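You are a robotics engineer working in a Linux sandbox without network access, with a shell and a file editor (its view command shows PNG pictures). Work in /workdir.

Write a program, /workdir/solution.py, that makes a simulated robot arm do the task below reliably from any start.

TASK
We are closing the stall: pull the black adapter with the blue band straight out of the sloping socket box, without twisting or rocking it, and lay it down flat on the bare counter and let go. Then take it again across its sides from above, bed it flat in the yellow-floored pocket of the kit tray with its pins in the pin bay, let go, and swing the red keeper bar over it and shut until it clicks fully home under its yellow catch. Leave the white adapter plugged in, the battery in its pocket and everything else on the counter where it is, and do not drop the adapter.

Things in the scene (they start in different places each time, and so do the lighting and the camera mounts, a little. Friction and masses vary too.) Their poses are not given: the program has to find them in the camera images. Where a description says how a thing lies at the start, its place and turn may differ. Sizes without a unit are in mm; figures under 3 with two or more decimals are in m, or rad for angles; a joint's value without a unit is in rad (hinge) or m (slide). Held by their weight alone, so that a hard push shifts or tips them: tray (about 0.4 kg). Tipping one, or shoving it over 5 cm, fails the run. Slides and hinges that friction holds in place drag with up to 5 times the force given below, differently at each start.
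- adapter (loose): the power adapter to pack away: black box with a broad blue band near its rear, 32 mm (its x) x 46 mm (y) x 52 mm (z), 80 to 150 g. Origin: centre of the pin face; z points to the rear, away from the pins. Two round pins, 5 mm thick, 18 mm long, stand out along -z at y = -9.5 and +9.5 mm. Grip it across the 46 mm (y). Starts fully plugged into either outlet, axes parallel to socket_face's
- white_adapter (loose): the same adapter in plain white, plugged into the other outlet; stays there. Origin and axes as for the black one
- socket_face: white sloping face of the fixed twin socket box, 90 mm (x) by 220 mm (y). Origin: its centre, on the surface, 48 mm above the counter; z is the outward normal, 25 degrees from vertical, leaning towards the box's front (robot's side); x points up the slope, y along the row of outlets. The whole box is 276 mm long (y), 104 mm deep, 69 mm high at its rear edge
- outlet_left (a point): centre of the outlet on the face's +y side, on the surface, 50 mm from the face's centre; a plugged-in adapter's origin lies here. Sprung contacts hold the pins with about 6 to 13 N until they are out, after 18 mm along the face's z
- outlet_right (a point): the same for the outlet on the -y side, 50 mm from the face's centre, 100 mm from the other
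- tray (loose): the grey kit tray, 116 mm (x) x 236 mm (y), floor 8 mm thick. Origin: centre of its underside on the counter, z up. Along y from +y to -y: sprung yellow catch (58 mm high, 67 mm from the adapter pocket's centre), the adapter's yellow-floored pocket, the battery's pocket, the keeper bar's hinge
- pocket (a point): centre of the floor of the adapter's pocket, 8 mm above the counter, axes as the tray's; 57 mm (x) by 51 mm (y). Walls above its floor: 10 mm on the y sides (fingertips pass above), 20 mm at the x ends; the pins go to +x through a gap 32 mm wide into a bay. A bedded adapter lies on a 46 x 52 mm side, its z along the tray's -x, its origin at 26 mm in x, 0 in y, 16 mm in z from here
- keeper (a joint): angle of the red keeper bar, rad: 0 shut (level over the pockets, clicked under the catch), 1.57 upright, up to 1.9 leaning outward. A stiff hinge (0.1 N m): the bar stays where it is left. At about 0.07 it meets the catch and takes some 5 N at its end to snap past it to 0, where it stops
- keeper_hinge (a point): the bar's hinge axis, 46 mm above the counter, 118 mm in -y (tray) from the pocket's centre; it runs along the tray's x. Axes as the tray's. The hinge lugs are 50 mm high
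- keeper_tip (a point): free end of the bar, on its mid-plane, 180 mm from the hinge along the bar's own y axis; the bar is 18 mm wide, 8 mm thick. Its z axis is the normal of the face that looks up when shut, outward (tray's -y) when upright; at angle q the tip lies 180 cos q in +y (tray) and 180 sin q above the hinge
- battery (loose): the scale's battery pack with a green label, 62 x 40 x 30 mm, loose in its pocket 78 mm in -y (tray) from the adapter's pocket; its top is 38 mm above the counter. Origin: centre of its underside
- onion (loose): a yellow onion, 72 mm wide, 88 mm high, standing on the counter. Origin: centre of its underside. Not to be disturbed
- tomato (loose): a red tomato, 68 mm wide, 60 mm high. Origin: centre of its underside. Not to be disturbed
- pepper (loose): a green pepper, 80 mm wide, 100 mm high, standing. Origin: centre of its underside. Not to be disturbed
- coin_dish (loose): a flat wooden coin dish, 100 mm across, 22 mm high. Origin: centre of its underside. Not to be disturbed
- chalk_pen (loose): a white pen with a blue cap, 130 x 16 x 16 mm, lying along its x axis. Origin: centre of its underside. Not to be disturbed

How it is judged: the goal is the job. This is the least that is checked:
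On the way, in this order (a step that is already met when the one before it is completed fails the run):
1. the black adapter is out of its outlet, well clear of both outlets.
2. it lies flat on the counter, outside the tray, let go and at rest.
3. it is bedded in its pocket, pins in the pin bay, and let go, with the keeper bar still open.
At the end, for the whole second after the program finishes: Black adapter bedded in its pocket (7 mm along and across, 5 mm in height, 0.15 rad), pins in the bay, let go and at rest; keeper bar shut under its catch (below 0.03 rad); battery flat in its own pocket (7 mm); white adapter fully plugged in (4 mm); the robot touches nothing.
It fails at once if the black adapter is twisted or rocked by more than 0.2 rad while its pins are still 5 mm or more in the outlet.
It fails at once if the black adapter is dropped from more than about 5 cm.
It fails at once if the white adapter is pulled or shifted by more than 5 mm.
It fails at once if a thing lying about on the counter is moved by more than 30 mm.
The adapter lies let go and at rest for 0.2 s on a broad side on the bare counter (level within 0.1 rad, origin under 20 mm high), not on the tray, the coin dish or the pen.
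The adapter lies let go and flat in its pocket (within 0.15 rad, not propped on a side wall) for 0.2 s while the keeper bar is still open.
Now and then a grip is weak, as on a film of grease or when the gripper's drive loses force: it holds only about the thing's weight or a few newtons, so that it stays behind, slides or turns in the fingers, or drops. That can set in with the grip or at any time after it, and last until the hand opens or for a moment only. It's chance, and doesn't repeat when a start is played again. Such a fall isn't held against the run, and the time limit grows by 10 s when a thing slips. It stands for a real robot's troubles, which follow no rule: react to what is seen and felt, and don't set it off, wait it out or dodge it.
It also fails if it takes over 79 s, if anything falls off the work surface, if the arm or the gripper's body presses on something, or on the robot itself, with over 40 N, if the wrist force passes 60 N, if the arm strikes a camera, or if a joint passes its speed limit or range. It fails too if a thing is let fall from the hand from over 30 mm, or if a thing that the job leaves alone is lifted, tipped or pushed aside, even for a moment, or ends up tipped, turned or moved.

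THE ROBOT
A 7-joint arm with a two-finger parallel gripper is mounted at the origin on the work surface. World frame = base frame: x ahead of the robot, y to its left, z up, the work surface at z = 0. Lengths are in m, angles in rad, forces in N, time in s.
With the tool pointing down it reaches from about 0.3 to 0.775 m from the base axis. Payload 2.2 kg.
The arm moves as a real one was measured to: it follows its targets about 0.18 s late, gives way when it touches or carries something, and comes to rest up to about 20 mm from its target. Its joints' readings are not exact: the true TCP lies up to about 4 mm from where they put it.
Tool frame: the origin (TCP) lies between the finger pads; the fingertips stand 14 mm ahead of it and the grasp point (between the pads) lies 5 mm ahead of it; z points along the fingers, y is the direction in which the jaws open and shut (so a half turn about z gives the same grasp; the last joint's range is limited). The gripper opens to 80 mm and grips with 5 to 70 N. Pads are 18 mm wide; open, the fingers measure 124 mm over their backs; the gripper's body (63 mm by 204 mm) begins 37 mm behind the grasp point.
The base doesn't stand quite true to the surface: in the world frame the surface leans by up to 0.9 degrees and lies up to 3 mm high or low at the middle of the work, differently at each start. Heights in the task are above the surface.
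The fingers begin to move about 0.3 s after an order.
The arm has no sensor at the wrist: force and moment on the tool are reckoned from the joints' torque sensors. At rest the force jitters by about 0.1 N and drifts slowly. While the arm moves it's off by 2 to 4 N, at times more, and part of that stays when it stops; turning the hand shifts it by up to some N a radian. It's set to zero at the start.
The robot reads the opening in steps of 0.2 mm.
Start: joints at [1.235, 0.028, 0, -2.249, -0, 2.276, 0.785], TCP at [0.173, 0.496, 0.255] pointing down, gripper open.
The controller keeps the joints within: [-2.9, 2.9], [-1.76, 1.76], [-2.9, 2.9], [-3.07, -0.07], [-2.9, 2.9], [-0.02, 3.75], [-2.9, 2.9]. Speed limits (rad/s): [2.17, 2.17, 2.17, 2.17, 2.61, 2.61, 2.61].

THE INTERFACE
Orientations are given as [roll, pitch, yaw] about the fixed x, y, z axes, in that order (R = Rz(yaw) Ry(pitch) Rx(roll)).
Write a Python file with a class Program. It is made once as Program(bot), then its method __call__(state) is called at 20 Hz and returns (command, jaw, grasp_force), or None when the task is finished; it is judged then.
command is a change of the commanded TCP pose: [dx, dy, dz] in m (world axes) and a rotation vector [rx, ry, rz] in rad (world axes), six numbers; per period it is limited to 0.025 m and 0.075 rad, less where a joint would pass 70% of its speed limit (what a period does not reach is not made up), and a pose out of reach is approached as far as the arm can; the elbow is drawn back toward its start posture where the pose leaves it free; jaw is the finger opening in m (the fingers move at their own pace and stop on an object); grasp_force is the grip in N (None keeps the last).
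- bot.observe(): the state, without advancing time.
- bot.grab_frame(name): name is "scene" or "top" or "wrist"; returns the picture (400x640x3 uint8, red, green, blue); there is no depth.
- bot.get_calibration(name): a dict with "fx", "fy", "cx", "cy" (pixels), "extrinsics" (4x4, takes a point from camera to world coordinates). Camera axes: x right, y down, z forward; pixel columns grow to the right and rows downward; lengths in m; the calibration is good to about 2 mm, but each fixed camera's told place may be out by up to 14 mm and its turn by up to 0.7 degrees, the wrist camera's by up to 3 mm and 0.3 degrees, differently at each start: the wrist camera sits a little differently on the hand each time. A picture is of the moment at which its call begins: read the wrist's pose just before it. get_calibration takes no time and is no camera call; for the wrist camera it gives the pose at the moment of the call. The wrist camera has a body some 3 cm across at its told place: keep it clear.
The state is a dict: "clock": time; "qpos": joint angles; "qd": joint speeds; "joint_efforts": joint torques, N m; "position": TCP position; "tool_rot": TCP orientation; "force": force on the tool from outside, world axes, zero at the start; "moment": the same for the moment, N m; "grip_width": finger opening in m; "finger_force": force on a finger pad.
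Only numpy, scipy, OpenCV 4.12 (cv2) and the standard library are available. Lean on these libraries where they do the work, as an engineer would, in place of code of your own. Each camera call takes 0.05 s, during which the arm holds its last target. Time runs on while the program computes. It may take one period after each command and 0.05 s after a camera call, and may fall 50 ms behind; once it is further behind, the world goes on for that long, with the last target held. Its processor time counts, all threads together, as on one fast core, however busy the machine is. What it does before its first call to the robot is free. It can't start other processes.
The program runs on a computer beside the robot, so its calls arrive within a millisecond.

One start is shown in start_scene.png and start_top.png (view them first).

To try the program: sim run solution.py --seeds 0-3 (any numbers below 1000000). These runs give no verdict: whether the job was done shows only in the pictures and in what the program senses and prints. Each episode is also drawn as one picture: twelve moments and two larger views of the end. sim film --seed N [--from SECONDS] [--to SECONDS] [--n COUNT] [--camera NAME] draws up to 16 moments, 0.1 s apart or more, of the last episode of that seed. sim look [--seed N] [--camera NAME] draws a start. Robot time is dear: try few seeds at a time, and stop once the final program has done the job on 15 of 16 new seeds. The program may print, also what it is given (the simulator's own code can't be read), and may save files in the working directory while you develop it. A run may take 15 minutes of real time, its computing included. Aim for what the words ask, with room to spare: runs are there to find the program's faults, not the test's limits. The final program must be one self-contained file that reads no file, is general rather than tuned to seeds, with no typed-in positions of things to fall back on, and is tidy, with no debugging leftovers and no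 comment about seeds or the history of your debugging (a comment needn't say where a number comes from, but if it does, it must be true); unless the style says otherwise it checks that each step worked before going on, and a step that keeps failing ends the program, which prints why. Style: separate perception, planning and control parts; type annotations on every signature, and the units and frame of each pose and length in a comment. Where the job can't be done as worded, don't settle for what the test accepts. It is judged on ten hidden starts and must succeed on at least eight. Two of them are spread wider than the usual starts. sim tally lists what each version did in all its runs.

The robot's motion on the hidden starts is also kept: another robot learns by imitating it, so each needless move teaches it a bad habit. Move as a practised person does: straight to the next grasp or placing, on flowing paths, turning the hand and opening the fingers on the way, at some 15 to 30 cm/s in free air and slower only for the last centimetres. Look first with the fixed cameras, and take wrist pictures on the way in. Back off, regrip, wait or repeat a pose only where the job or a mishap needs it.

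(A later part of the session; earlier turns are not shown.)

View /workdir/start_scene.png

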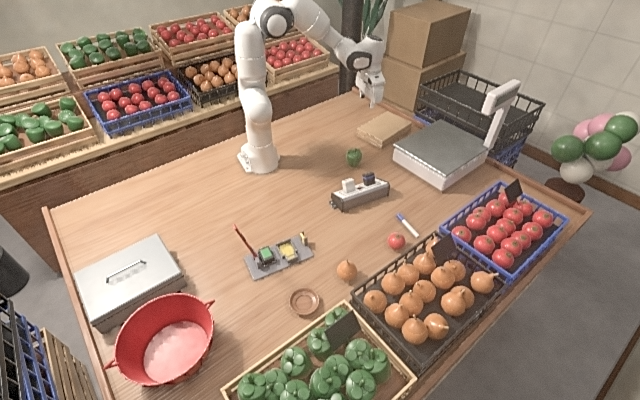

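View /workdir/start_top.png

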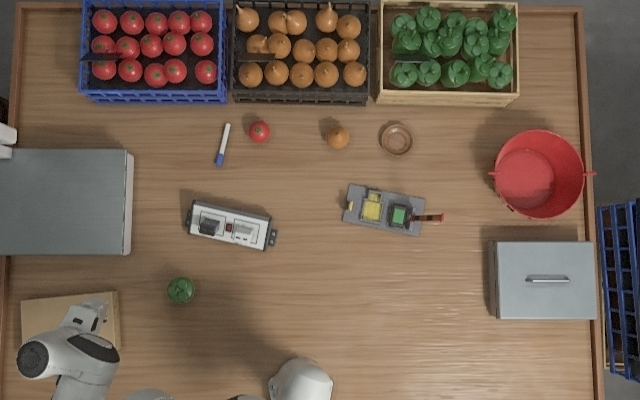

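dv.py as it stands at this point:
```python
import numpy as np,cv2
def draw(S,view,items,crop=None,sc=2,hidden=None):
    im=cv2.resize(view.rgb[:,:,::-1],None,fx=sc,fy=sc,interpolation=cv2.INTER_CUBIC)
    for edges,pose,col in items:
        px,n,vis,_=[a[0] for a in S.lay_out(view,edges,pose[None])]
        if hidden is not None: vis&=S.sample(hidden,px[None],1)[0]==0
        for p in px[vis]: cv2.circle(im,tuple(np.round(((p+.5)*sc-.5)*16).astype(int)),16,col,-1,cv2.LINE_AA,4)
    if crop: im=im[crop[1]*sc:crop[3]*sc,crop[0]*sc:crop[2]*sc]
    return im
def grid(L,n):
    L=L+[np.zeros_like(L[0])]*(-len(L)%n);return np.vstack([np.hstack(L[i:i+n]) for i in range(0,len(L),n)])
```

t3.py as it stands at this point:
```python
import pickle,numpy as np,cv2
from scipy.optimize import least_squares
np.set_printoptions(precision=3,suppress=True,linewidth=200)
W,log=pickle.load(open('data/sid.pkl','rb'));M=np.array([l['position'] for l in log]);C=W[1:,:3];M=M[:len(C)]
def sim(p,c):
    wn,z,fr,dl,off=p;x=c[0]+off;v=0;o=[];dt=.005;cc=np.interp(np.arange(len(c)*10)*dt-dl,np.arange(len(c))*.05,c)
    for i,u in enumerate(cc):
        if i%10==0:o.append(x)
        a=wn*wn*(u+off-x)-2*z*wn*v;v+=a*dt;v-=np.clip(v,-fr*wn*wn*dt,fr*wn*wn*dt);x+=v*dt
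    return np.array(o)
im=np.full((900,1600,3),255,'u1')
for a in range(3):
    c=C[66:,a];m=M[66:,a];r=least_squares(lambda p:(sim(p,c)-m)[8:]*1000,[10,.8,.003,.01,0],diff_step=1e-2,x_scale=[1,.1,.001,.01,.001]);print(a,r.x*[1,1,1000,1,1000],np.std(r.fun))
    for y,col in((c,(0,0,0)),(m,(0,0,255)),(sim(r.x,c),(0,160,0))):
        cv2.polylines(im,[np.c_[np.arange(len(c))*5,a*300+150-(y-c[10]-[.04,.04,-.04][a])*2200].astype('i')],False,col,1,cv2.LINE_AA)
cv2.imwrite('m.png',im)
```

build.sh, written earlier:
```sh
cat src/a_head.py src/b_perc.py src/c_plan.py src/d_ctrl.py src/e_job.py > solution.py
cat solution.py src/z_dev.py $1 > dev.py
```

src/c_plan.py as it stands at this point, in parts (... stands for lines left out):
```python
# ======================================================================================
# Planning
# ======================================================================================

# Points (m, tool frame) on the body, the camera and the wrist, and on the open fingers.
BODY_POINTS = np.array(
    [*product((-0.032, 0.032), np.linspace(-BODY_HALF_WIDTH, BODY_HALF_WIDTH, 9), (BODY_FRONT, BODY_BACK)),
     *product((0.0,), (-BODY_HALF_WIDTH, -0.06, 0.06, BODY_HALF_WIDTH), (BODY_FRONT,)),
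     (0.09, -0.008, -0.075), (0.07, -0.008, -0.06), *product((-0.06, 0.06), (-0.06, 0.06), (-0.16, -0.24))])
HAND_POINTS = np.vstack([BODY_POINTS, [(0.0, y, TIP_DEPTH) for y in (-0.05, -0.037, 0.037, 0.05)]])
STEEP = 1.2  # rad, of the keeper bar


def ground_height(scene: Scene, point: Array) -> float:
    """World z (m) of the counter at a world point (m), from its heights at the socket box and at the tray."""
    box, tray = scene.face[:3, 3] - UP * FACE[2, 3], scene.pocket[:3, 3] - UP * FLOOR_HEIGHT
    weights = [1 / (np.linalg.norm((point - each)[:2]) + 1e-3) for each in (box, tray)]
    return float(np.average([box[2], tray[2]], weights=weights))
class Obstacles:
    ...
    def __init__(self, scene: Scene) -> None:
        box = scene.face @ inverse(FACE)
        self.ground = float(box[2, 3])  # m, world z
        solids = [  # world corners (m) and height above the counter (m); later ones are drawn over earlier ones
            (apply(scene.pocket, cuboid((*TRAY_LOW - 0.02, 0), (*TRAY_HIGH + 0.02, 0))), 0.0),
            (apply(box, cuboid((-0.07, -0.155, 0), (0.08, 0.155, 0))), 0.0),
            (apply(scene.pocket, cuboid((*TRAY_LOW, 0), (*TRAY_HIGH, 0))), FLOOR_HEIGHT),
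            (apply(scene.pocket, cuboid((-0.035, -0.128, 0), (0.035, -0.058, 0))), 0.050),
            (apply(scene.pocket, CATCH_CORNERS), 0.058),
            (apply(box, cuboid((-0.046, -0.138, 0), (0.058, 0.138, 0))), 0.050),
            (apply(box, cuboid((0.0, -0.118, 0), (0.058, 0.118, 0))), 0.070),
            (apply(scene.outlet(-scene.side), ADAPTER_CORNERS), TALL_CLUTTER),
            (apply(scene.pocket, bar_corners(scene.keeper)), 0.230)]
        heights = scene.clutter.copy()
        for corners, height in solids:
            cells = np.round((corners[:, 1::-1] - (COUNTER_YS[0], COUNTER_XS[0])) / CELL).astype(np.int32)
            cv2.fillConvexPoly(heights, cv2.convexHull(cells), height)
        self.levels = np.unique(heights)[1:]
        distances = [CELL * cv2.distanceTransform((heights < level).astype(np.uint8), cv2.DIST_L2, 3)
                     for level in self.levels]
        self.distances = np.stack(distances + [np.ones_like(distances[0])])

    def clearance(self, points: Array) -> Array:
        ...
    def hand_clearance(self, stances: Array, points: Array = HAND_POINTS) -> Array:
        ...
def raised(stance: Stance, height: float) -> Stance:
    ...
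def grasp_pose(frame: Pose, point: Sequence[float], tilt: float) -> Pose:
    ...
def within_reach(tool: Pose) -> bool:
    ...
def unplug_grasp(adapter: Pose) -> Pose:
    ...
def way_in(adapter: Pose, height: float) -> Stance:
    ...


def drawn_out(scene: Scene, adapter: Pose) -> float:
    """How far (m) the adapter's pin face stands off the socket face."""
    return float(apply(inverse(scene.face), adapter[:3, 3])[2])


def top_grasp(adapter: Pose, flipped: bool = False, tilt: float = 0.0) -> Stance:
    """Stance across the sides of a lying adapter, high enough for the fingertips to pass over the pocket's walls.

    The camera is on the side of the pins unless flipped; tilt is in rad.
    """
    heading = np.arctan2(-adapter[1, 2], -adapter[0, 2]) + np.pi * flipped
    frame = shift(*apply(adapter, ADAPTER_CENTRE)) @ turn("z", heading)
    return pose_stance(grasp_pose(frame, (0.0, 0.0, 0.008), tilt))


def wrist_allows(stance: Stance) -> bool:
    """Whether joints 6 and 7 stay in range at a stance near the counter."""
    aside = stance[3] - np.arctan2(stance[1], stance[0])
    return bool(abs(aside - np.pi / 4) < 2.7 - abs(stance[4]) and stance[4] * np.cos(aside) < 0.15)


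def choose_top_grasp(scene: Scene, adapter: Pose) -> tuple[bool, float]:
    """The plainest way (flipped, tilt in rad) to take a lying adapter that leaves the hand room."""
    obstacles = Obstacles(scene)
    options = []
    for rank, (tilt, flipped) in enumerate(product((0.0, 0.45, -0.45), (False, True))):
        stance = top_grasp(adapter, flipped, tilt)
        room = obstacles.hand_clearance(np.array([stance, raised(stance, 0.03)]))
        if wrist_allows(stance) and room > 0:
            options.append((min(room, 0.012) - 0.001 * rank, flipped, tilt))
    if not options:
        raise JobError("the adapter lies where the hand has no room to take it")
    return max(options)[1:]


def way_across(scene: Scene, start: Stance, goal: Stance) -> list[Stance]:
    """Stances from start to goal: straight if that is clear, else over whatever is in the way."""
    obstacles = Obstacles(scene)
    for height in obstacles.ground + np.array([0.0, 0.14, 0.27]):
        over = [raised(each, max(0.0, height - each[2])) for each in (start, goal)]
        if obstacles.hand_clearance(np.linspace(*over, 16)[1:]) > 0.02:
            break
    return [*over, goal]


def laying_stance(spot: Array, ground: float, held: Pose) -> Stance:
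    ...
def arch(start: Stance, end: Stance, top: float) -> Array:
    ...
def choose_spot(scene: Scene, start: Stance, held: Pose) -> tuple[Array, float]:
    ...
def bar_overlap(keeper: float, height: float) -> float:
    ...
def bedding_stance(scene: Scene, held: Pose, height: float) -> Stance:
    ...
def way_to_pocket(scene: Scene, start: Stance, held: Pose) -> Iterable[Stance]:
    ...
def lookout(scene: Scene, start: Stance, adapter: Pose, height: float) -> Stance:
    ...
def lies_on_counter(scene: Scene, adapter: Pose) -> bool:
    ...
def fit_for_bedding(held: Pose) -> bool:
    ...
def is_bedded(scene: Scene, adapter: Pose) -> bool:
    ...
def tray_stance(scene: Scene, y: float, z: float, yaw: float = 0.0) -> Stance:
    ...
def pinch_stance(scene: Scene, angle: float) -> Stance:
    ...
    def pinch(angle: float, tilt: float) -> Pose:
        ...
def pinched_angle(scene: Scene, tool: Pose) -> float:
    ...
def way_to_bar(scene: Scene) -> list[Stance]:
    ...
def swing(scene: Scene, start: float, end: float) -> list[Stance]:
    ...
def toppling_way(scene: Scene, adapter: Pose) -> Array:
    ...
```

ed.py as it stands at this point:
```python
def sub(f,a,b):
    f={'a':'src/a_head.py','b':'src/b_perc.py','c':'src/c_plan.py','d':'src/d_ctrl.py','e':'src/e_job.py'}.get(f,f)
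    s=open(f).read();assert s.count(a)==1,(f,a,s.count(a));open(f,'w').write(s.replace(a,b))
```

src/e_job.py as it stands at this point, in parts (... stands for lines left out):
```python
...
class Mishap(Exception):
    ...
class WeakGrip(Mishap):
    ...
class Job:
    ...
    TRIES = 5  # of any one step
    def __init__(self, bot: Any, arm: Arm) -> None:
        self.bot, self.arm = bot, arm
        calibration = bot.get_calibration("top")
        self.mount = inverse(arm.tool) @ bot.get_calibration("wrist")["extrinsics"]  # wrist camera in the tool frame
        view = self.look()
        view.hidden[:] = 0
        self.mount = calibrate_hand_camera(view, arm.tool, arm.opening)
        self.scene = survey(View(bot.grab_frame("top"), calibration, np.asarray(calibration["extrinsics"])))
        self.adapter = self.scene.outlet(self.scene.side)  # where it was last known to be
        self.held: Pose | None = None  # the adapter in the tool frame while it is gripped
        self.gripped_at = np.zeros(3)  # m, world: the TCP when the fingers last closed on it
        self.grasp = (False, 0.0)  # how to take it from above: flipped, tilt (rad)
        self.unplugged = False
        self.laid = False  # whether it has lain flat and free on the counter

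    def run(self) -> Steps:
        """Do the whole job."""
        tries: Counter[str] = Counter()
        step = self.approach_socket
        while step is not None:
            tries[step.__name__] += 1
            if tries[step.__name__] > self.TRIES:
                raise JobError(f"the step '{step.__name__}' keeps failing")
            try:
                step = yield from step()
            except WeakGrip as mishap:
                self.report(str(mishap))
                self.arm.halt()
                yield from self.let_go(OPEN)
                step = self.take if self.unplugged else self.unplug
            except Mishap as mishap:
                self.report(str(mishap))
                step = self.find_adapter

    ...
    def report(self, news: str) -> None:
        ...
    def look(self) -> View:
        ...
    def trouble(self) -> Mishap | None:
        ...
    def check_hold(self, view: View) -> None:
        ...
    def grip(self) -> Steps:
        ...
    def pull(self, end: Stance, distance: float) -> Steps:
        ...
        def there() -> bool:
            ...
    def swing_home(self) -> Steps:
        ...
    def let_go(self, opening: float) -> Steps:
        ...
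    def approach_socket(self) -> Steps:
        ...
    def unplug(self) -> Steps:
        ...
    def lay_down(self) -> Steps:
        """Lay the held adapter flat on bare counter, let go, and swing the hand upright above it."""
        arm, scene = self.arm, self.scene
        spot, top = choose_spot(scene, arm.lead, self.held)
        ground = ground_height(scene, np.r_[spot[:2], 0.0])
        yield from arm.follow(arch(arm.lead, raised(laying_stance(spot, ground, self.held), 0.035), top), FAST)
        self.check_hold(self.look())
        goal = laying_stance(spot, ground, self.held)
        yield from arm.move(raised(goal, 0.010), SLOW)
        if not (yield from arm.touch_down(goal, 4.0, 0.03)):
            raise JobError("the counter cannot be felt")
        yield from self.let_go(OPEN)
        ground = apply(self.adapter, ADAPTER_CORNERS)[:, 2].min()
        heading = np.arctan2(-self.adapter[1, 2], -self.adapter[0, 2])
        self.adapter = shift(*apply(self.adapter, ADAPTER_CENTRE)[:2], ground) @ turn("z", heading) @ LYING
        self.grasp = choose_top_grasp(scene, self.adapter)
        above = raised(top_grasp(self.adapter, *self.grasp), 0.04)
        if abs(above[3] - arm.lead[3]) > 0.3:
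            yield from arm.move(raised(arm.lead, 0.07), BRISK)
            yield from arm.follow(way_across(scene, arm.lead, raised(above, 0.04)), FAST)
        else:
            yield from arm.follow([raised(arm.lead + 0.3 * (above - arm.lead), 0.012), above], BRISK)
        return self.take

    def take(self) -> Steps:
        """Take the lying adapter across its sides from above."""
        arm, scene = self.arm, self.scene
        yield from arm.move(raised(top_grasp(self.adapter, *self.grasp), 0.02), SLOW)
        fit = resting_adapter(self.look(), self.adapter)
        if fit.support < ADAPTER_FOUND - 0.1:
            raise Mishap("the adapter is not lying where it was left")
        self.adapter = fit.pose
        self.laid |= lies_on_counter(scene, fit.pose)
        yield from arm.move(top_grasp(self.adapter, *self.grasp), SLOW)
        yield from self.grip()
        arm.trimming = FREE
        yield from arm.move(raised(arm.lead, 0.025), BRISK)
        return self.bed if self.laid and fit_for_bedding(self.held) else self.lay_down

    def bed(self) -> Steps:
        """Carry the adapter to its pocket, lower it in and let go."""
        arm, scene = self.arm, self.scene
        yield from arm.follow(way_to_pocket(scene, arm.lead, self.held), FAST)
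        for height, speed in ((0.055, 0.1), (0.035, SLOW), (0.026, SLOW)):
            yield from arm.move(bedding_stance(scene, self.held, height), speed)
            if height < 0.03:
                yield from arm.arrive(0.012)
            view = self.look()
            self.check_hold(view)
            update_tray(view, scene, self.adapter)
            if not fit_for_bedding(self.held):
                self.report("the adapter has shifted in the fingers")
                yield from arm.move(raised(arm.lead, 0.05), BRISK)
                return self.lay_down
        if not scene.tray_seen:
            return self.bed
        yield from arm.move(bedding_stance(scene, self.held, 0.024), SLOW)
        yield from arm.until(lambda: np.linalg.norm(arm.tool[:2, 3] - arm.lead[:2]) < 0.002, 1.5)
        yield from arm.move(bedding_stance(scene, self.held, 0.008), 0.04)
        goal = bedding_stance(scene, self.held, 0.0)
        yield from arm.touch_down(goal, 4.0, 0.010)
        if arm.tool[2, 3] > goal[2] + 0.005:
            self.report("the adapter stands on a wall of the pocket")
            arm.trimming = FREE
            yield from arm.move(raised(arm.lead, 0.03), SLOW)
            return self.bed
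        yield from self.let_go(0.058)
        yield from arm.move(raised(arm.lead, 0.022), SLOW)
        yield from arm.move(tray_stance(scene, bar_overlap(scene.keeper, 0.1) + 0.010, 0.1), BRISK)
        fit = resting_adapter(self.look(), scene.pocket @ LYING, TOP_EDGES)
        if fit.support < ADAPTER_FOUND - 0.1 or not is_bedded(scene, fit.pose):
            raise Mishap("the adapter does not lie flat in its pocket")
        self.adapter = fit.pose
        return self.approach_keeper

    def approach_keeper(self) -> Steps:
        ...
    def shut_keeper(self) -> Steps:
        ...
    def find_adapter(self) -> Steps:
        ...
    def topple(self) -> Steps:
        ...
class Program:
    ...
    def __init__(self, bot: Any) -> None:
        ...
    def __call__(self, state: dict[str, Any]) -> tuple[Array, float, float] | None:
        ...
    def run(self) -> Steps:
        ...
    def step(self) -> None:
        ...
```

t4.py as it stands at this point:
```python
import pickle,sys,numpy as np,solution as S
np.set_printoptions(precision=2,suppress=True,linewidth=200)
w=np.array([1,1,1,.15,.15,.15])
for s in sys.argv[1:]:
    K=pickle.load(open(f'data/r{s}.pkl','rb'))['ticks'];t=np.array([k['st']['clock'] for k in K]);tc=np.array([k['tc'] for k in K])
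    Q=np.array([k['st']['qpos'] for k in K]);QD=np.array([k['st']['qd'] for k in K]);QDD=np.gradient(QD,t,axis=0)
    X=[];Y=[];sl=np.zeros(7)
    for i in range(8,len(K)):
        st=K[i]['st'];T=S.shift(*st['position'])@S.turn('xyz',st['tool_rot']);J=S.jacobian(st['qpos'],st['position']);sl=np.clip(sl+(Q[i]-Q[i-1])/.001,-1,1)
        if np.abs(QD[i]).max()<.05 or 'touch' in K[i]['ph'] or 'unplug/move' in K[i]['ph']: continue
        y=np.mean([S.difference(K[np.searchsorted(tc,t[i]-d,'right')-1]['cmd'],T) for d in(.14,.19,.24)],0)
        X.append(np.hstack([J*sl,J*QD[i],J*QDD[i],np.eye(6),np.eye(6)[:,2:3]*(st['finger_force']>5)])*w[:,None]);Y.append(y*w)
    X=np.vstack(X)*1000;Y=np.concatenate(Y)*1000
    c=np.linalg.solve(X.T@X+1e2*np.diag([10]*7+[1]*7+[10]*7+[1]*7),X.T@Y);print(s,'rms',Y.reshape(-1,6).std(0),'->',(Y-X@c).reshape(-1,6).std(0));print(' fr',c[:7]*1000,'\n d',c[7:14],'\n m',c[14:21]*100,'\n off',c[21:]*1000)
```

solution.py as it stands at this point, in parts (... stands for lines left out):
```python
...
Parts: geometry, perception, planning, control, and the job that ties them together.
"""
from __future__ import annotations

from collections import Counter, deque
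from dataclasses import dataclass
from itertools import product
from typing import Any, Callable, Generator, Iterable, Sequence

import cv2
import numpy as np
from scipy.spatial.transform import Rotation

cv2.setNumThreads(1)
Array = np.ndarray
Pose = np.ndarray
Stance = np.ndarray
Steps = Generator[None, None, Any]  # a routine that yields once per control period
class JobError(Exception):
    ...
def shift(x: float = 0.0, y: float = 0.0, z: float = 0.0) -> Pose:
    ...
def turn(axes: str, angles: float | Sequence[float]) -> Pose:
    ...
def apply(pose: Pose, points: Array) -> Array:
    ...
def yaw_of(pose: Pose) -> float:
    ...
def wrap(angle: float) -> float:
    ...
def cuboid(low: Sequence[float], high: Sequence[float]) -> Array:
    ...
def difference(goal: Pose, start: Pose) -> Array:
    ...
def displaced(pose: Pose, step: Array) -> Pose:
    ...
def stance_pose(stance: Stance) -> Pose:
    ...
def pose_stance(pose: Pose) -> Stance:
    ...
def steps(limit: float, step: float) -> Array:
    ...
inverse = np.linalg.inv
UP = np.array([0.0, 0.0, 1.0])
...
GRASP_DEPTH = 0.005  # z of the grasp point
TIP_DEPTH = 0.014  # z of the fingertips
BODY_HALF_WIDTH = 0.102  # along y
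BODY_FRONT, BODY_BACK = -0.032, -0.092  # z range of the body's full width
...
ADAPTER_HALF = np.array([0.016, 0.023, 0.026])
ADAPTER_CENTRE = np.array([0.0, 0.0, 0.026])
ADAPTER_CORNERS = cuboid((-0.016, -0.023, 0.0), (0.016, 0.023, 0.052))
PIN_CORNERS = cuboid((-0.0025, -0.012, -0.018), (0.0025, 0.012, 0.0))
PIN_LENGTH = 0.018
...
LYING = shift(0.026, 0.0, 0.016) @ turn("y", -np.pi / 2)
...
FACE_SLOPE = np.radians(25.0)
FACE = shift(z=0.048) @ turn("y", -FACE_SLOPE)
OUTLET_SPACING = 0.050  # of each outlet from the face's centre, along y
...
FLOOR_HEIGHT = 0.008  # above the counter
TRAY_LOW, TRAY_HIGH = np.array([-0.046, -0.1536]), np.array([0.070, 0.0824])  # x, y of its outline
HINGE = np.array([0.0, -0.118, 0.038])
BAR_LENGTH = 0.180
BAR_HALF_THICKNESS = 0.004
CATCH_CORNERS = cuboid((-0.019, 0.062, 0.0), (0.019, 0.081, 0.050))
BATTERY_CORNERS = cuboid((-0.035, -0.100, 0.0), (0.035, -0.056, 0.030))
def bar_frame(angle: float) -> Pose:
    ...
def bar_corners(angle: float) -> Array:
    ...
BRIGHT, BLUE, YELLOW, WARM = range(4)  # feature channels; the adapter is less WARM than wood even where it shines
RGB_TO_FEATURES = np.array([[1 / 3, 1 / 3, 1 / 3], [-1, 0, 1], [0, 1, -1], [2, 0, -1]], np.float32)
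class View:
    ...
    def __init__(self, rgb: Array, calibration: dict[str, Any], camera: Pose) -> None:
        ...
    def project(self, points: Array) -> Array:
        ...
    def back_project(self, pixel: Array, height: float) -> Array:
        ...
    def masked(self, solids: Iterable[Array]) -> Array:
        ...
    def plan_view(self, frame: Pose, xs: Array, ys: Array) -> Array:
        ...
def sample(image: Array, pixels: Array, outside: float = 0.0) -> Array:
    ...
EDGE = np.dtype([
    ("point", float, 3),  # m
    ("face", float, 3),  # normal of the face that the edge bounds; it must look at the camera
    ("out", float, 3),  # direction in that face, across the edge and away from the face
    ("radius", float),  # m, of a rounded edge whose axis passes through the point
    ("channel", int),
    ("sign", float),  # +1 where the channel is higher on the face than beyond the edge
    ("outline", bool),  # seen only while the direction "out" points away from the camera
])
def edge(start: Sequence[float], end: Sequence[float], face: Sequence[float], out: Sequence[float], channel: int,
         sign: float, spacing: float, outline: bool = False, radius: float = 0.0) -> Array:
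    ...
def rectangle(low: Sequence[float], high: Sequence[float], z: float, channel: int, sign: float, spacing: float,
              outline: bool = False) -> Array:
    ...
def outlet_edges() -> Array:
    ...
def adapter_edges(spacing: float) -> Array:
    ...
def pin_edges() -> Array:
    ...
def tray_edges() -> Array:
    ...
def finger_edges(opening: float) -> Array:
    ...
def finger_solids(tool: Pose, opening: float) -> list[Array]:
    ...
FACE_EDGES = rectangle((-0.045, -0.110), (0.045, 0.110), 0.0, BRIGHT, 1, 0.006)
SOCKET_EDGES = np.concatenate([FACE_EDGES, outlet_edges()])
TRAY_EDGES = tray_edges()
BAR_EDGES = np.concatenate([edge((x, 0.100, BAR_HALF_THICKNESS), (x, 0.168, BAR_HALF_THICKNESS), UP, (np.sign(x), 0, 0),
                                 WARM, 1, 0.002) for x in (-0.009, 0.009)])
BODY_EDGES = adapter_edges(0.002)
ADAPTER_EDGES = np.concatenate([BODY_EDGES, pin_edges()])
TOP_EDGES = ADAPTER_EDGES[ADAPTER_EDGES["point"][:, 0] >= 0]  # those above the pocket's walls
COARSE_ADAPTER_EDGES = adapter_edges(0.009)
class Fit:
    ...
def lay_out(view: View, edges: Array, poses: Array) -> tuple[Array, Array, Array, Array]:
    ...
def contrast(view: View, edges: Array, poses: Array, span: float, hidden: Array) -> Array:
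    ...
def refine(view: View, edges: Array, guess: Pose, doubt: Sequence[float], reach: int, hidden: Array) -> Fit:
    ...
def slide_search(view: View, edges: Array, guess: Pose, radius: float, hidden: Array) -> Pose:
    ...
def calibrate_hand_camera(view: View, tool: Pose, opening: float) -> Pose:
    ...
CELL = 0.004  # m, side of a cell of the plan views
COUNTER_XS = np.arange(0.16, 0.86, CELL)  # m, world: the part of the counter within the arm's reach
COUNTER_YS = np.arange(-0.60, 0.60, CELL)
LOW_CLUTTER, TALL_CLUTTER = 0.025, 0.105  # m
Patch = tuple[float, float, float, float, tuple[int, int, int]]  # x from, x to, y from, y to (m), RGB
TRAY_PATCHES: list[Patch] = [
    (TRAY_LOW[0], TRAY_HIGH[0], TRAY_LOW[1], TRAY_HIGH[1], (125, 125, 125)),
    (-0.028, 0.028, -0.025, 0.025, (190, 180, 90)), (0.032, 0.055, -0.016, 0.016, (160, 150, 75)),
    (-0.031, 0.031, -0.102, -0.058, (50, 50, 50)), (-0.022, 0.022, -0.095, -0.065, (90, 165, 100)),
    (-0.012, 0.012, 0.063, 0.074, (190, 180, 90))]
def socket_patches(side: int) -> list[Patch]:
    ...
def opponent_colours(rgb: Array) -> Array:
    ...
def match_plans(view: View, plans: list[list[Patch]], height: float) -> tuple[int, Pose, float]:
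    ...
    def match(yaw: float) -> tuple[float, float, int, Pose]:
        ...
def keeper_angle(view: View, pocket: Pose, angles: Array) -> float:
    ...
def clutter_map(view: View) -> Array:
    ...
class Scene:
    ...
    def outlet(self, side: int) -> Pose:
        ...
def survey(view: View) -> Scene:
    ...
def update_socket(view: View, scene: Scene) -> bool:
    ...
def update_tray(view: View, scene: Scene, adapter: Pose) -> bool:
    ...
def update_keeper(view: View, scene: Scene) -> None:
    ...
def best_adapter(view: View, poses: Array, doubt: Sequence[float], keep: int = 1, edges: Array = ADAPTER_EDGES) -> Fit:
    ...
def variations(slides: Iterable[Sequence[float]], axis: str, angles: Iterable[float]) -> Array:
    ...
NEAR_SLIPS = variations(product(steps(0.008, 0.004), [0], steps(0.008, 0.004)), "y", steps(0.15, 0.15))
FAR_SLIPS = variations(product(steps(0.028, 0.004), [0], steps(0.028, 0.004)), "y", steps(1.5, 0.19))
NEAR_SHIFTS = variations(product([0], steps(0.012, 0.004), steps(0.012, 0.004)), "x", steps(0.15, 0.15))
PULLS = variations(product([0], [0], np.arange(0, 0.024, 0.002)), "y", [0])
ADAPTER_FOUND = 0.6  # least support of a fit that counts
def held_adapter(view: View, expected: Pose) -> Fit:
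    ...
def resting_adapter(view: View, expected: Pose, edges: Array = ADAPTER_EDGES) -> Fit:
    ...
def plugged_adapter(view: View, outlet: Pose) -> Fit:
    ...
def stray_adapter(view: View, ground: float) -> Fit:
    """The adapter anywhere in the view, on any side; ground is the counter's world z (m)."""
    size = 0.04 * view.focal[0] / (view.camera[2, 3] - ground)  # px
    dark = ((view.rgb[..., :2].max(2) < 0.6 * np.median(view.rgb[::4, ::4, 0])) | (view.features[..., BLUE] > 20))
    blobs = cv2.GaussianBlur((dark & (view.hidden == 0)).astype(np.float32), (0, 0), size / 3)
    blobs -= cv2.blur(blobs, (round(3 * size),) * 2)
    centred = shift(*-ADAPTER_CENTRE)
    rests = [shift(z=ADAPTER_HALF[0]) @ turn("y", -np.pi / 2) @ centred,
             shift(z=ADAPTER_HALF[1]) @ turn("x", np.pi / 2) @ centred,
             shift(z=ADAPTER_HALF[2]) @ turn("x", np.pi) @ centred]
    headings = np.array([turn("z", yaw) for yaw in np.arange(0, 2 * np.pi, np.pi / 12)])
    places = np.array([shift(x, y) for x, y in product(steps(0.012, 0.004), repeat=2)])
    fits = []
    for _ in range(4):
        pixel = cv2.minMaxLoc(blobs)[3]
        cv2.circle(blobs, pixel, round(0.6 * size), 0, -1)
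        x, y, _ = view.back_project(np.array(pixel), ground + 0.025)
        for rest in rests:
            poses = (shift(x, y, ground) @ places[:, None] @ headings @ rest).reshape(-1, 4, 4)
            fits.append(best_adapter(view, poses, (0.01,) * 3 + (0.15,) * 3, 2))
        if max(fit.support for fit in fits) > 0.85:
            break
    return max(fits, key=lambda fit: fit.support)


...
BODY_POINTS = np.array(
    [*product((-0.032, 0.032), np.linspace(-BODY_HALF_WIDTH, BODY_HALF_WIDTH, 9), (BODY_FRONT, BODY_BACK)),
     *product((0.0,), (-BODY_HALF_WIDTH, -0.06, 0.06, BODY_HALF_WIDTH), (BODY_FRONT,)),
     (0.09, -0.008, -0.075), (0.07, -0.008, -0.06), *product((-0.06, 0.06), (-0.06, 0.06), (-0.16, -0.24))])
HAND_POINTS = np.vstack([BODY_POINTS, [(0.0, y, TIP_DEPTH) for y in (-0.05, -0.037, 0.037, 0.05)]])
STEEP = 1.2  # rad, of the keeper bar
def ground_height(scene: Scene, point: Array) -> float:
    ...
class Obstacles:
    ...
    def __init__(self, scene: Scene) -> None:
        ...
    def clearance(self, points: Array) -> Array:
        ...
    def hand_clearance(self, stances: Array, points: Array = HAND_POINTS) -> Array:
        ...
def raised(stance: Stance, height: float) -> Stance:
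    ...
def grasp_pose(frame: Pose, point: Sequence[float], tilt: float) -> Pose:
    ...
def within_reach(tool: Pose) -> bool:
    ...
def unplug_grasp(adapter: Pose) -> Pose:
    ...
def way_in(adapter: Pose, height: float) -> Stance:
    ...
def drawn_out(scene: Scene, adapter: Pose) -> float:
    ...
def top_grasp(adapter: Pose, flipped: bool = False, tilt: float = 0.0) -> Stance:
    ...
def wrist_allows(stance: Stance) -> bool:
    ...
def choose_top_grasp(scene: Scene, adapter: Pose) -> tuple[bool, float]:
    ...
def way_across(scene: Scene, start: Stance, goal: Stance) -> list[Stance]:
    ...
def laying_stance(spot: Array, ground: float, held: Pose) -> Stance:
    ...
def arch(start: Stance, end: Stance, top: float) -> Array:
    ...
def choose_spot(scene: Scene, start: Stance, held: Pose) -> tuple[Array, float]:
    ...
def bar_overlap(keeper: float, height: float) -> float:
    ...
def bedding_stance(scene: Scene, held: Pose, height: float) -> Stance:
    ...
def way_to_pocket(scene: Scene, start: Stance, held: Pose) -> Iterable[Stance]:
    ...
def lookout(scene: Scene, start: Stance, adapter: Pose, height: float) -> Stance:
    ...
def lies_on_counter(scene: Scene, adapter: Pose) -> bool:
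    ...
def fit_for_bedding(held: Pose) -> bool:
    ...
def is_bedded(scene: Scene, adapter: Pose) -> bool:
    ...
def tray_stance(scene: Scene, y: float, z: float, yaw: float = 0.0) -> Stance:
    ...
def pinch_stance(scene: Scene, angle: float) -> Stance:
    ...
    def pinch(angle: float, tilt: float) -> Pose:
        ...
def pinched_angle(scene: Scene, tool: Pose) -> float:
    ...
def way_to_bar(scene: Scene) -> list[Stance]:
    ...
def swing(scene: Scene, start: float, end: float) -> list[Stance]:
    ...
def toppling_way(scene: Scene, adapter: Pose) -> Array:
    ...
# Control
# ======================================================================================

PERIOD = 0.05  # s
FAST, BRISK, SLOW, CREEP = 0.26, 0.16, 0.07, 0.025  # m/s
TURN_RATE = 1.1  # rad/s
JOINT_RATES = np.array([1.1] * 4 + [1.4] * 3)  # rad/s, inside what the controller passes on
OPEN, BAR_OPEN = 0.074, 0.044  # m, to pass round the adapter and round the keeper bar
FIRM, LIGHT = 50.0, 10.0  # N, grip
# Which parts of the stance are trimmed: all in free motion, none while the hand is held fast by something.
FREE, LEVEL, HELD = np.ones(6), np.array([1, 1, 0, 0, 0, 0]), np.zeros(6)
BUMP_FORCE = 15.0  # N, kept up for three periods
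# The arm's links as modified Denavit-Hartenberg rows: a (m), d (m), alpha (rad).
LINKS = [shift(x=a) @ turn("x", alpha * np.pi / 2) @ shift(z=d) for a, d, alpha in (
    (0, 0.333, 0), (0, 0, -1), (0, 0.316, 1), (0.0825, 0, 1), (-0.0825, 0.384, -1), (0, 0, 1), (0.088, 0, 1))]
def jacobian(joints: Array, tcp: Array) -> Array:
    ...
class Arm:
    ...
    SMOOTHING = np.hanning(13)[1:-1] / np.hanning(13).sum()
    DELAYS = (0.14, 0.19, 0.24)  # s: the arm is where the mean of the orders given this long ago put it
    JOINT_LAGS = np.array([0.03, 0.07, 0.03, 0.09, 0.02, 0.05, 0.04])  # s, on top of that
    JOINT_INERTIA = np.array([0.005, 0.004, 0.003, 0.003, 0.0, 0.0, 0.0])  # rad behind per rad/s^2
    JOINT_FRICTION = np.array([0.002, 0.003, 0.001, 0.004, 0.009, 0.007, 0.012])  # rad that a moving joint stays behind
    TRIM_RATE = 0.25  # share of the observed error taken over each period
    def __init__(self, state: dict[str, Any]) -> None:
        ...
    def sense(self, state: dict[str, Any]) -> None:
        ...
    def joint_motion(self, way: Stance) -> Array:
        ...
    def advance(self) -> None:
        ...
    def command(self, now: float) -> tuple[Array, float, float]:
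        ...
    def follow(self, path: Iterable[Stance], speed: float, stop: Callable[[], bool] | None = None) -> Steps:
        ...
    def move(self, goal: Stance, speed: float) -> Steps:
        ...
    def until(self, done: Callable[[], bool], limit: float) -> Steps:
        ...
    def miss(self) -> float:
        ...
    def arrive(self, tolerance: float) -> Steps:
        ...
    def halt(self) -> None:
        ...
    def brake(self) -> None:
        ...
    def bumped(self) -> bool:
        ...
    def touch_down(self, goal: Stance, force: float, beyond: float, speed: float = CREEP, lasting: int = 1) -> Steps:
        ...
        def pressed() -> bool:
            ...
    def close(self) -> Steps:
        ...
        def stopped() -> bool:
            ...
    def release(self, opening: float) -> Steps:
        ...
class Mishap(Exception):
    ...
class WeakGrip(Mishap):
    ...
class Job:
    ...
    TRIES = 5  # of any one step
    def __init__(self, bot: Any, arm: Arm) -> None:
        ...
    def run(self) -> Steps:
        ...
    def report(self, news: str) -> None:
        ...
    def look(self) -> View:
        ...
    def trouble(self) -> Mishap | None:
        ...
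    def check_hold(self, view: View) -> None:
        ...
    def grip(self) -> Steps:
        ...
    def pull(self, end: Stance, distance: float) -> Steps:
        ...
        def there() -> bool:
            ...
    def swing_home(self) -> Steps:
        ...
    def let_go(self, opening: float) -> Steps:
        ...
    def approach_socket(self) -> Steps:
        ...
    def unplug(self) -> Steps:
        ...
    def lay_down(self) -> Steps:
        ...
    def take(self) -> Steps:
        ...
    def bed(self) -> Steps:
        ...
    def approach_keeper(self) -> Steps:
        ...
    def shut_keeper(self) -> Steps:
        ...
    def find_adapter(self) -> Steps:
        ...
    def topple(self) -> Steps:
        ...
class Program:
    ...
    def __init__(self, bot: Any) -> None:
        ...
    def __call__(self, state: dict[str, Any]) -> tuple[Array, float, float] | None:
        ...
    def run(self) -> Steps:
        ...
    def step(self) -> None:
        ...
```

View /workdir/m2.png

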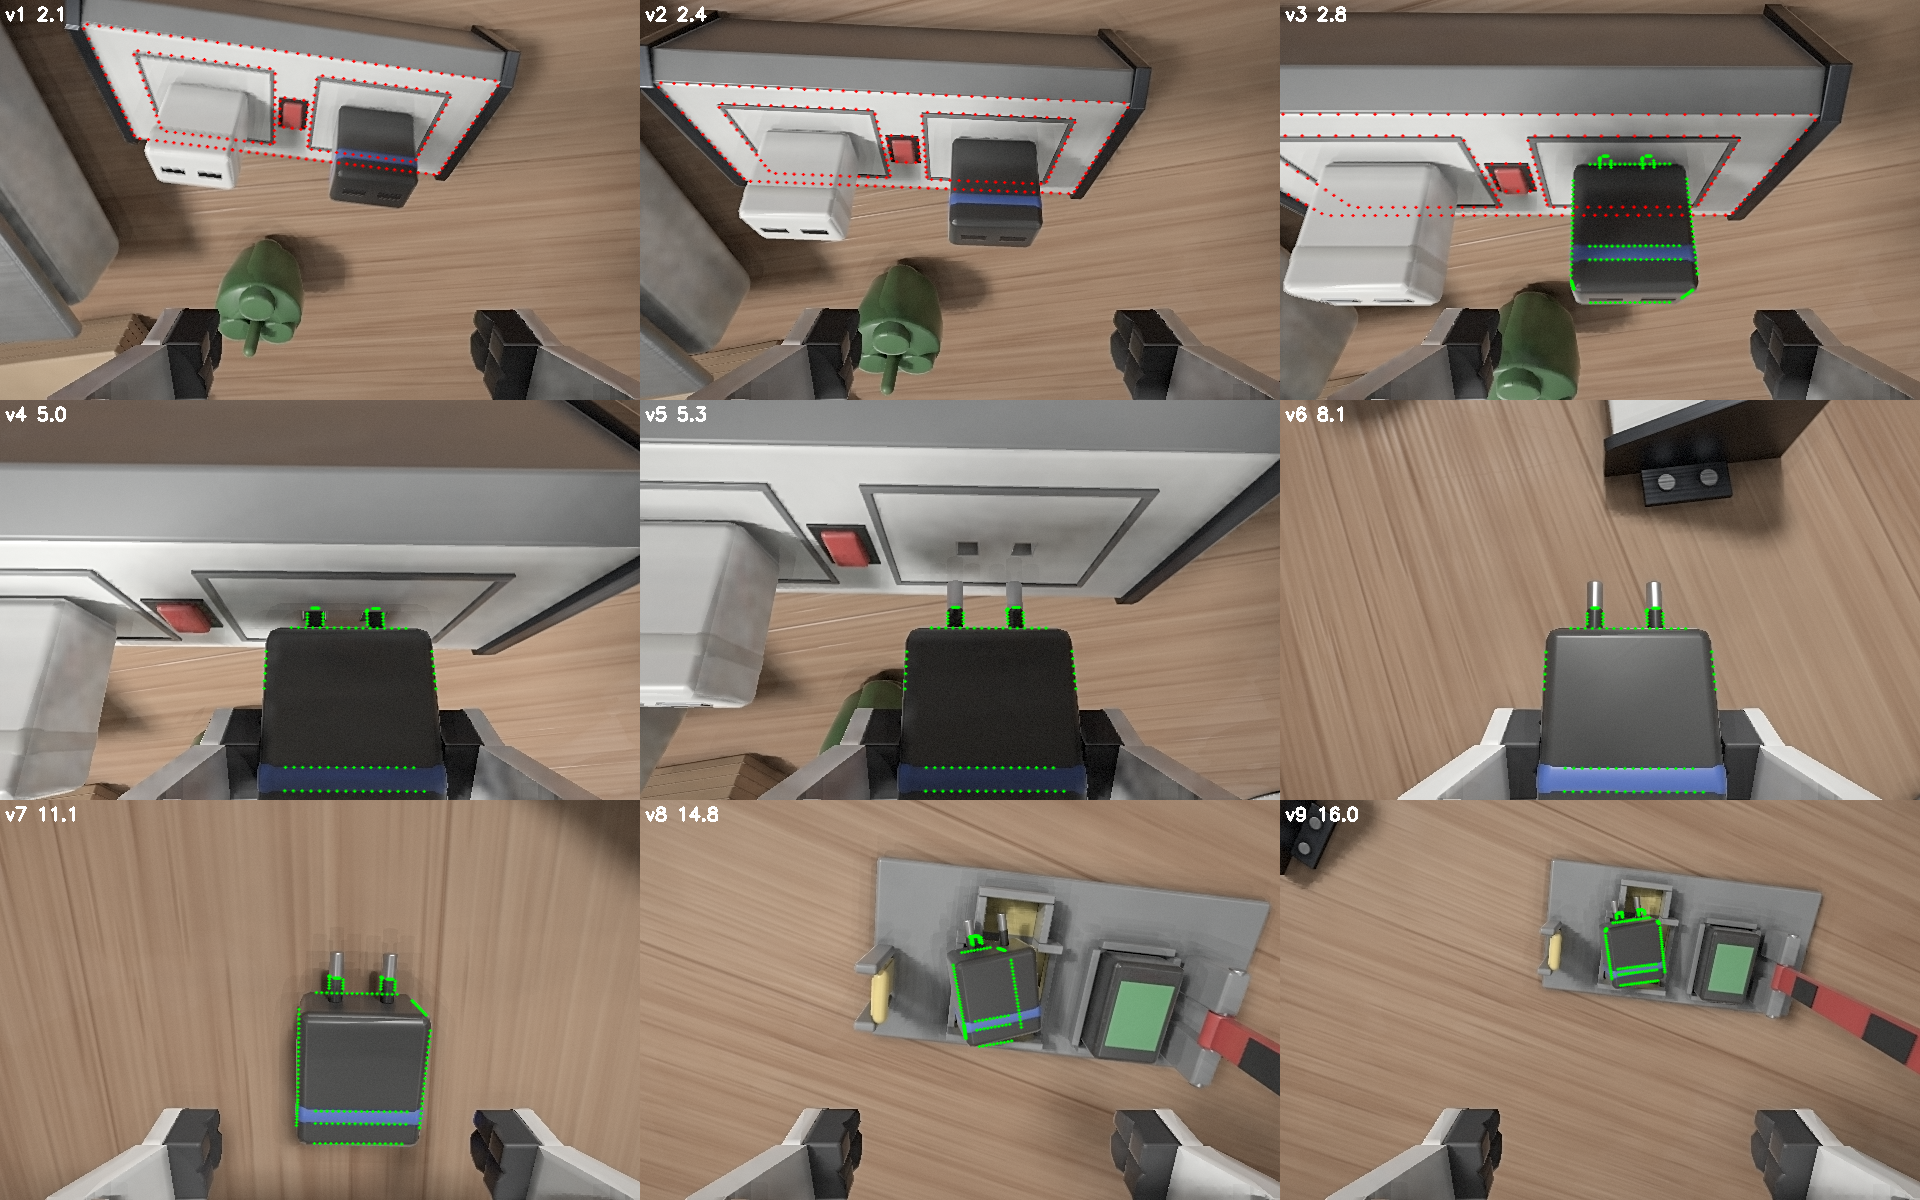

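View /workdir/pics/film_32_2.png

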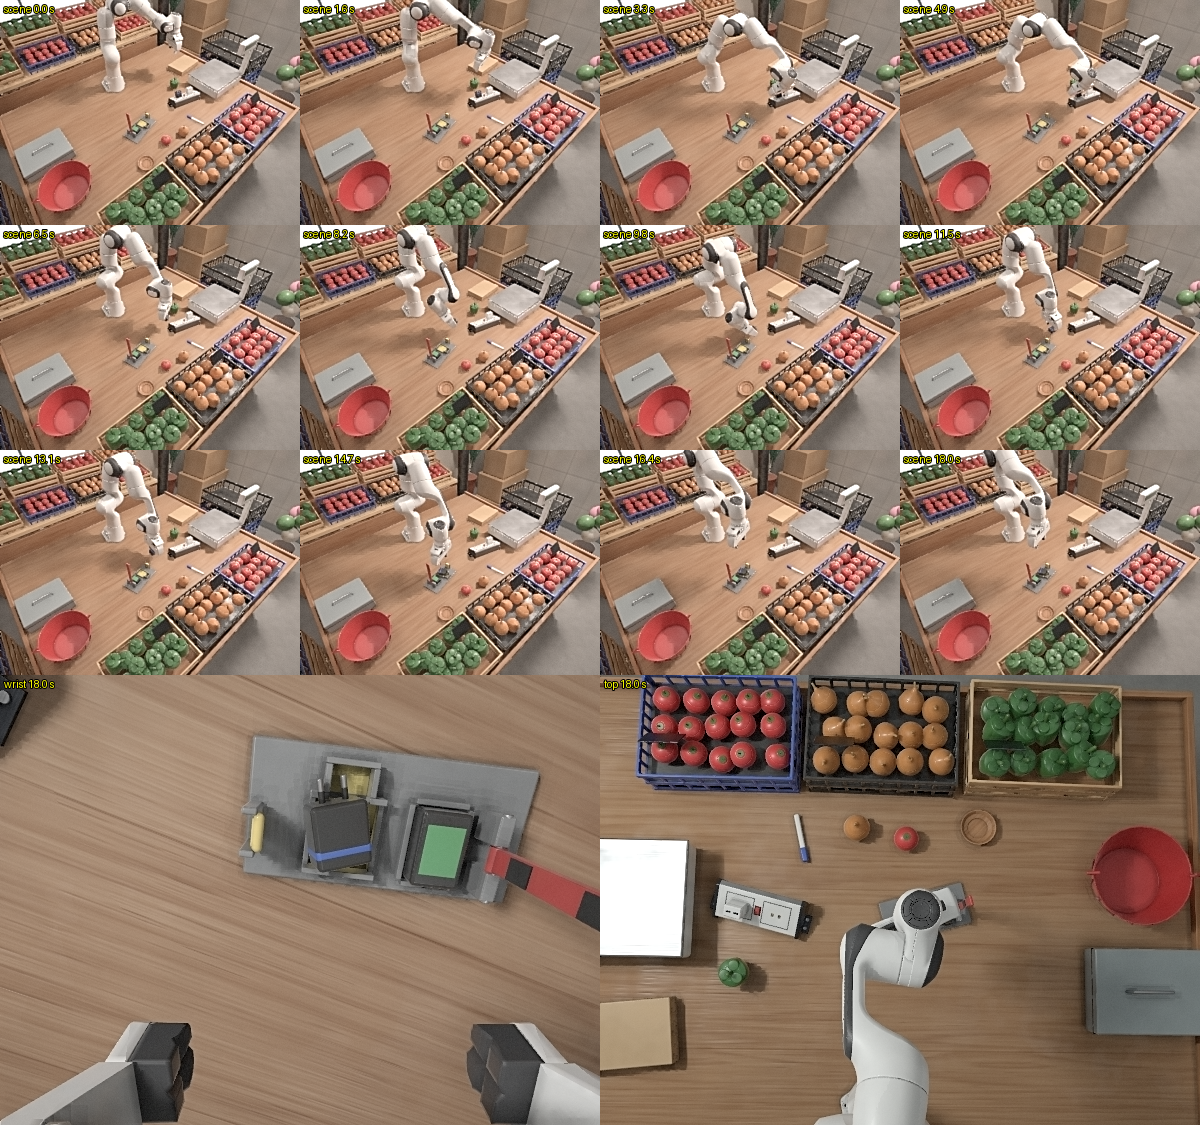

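```bash
cd /workdir; python3 - <<'E'
from ed import sub
sub('b','''    """The adapter anywhere in the view, on any side; ground is the counter's world z (m)."""''','''    """The adapter anywhere in the view, on any side, on the counter (world z = ground, m) or perched above it."""''')
sub('b','''        x, y, _ = view.back_project(np.array(pixel), ground + 0.025)
        for rest in rests:
            poses = (shift(x, y, ground) @ places[:, None] @ headings @ rest).reshape(-1, 4, 4)
            fits.append(best_adapter(view, poses, (0.01,) * 3 + (0.15,) * 3, 2))
        if max(fit.support for fit in fits) > 0.85:
            break
    return max(fits, key=lambda fit: fit.support)
''','''        for base, rest in product((ground, ground + 0.028), rests):
            x, y, _ = view.back_project(np.array(pixel), base + 0.025)
            poses = (shift(x, y, base) @ places[:, None] @ headings @ rest).reshape(-1, 4, 4)
            rough = best_adapter(view, poses, doubt, 2)
            fits.append(refine(view, ADAPTER_EDGES, rough.pose, doubt, 5, view.hidden))
        if max(fit.support for fit in fits) > 0.75:
            break
    return max(fits, key=lambda fit: fit.support if fit.count > 50 else 0.0)
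''')
sub('b','''    fits = []
    for _ in range(4):''','''    doubt, fits = (0.01,) * 3 + (0.15,) * 3, []
    for _ in range(4):''')
sub('c','''HAND_POINTS = np.vstack([BODY_POINTS, [(0.0, y, TIP_DEPTH) for y in (-0.05, -0.037, 0.037, 0.05)]])
STEEP = 1.2  # rad, of the keeper bar
''','''OPEN, NARROW, BAR_OPEN = 0.074, 0.060, 0.044  # m: to pass round the adapter, freely or closely, and round the bar
STEEP = 1.2  # rad, of the keeper bar


def hand_points(opening: float) -> Array:
    """Points (m, tool frame) on the whole hand, its fingers open by opening (m)."""
    return np.vstack([BODY_POINTS, [(0.0, side * (opening / 2 + back), TIP_DEPTH)
                                    for side in (-1, 1) for back in (0.0, 0.013)]])


HAND_POINTS = hand_points(OPEN)
''')
sub('c',"on the body, the camera and the wrist, and on the open fingers.","on the gripper's body, the camera and the wrist.")
sub('d',"OPEN, BAR_OPEN = 0.074, 0.044  # m, to pass round the adapter and round the keeper bar\n","")
sub('c','''            (apply(scene.pocket, cuboid((-0.035, -0.128, 0), (0.035, -0.058, 0))), 0.050),
''','''            (apply(scene.pocket, BATTERY_CORNERS), 0.038),
            (apply(scene.pocket, cuboid((-0.035, -0.128, 0), (0.035, -0.108, 0))), 0.050),
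''')
s=open('src/c_plan.py').read();a=s.index('def choose_top_grasp');b=s.index('def way_across')
s=s[:a]+'''def choose_top_grasp(scene: Scene, adapter: Pose) -> Grasp:
    """The plainest way to take a lying adapter that leaves the hand room."""
    obstacles = Obstacles(scene)
    options = []
    for rank, choice in enumerate(product((0.0, 0.45, -0.45), (False, True), (OPEN, NARROW))):
        grasp = Grasp(*choice)
        stance = top_grasp(adapter, grasp)
        room = obstacles.hand_clearance(np.array([stance, raised(stance, 0.03)]), hand_points(grasp.opening))
        if wrist_allows(stance):
            options.append((min(room, 0.012) - 0.0005 * rank, grasp))
    if not options:
        raise JobError("the adapter lies where the wrist cannot turn to take it")
    return max(options)[1]


'''+s[b:]
open('src/c_plan.py','w').write(s)
sub('c','''def top_grasp(adapter: Pose, flipped: bool = False, tilt: float = 0.0) -> Stance:
    """Stance across the sides of a lying adapter, high enough for the fingertips to pass over the pocket's walls.

    The camera is on the side of the pins unless flipped; tilt is in rad.
    """
    heading = np.arctan2(-adapter[1, 2], -adapter[0, 2]) + np.pi * flipped
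    frame = shift(*apply(adapter, ADAPTER_CENTRE)) @ turn("z", heading)
    return pose_stance(grasp_pose(frame, (0.0, 0.0, 0.008), tilt))
''','''class Grasp(NamedTuple):
    """A way to take the lying adapter across its sides."""
    tilt: float = 0.0  # rad, of the hand
    flipped: bool = False  # the wrist camera is on the side of the pins unless flipped
    opening: float = OPEN  # m


def top_grasp(adapter: Pose, grasp: Grasp) -> Stance:
    """Stance across the sides of a lying adapter, high enough for the fingertips to pass over the pocket's walls."""
    heading = np.arctan2(-adapter[1, 2], -adapter[0, 2]) + np.pi * grasp.flipped
    frame = shift(*apply(adapter, ADAPTER_CENTRE)) @ turn("z", heading)
    return pose_stance(grasp_pose(frame, (0.0, 0.0, 0.008), grasp.tilt))
''')
sub('a',"Iterable, Sequence","Iterable, NamedTuple, Sequence")
s=open('src/e_job.py').read().replace('*self.grasp','self.grasp');open('src/e_job.py','w').write(s)
sub('e',"self.grasp = (False, 0.0)  # how to take it from above: flipped, tilt (rad)","self.grasp = Grasp()  # how to take it from above")
sub('e','''        yield from arm.move(raised(top_grasp(self.adapter, self.grasp), 0.02), SLOW)
''','''        arm.jaw = self.grasp.opening
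        yield from arm.move(raised(top_grasp(self.adapter, self.grasp), 0.02), SLOW)
''')
sub('e','''                yield from self.let_go(OPEN)
                step =''','''                yield from self.let_go(self.grasp.opening)
                step =''')
sub('e',"yield from self.let_go(0.058)","yield from self.let_go(NARROW)")
E
sh build.sh; cat > t3.py <<'E'
import pickle,sys,time,numpy as np,cv2,solution as S
from solution import *
from dv import *
np.set_printoptions(precision=2,suppress=True,linewidth=200)
ims=[]
for a in sys.argv[1:]:
    s,i=a.split(':');L=pickle.load(open(f'data/r{s}.pkl','rb'));sc=Scene(**L['scene']);v=L['views'][int(i)];V=View(v['rgb'],v['cal'],v['camera']);V.hidden=v['hidden']
    t=time.time();f=stray_adapter(V,ground_height(sc,v['tool'][:3,3]));print(a,'%.2fs'%(time.time()-t),f.support,f.count,apply(f.pose,ADAPTER_CENTRE)*1000,f.pose[2,:3],apply(inverse(sc.pocket)@f.pose,ADAPTER_CENTRE)*1000,choose_top_grasp(sc,f.pose))
    ims.append(draw(S,V,[(ADAPTER_EDGES,f.pose,(0,255,0))],sc=1,hidden=V.hidden))
cv2.imwrite('m.png',grid(ims,3))
E
python3 t3.py 2:8 2:9 1:6
```

View /workdir/m.png

```text
2:8 0.89s 0.5454545454545454 84 [475.72 -87.81  24.94] [-0.06  0.98  0.17] [ 1.63 18.73 15.27] Grasp(tilt=0.0, flipped=False, opening=0.06)
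2:9 0.83s 0.6604938271604939 107 [479.98 -98.93  29.03] [ 0.98 -0.03  0.18] [ 2.64  6.87 19.35] Grasp(tilt=0.0, flipped=False, opening=0.06)
1:6 0.21s 0.8085106382978723 152 [470.33  22.96  16.84] [1.   0.04 0.04] [-186.94  260.78    9.35] Grasp(tilt=0.0, flipped=False, opening=0.074)
```

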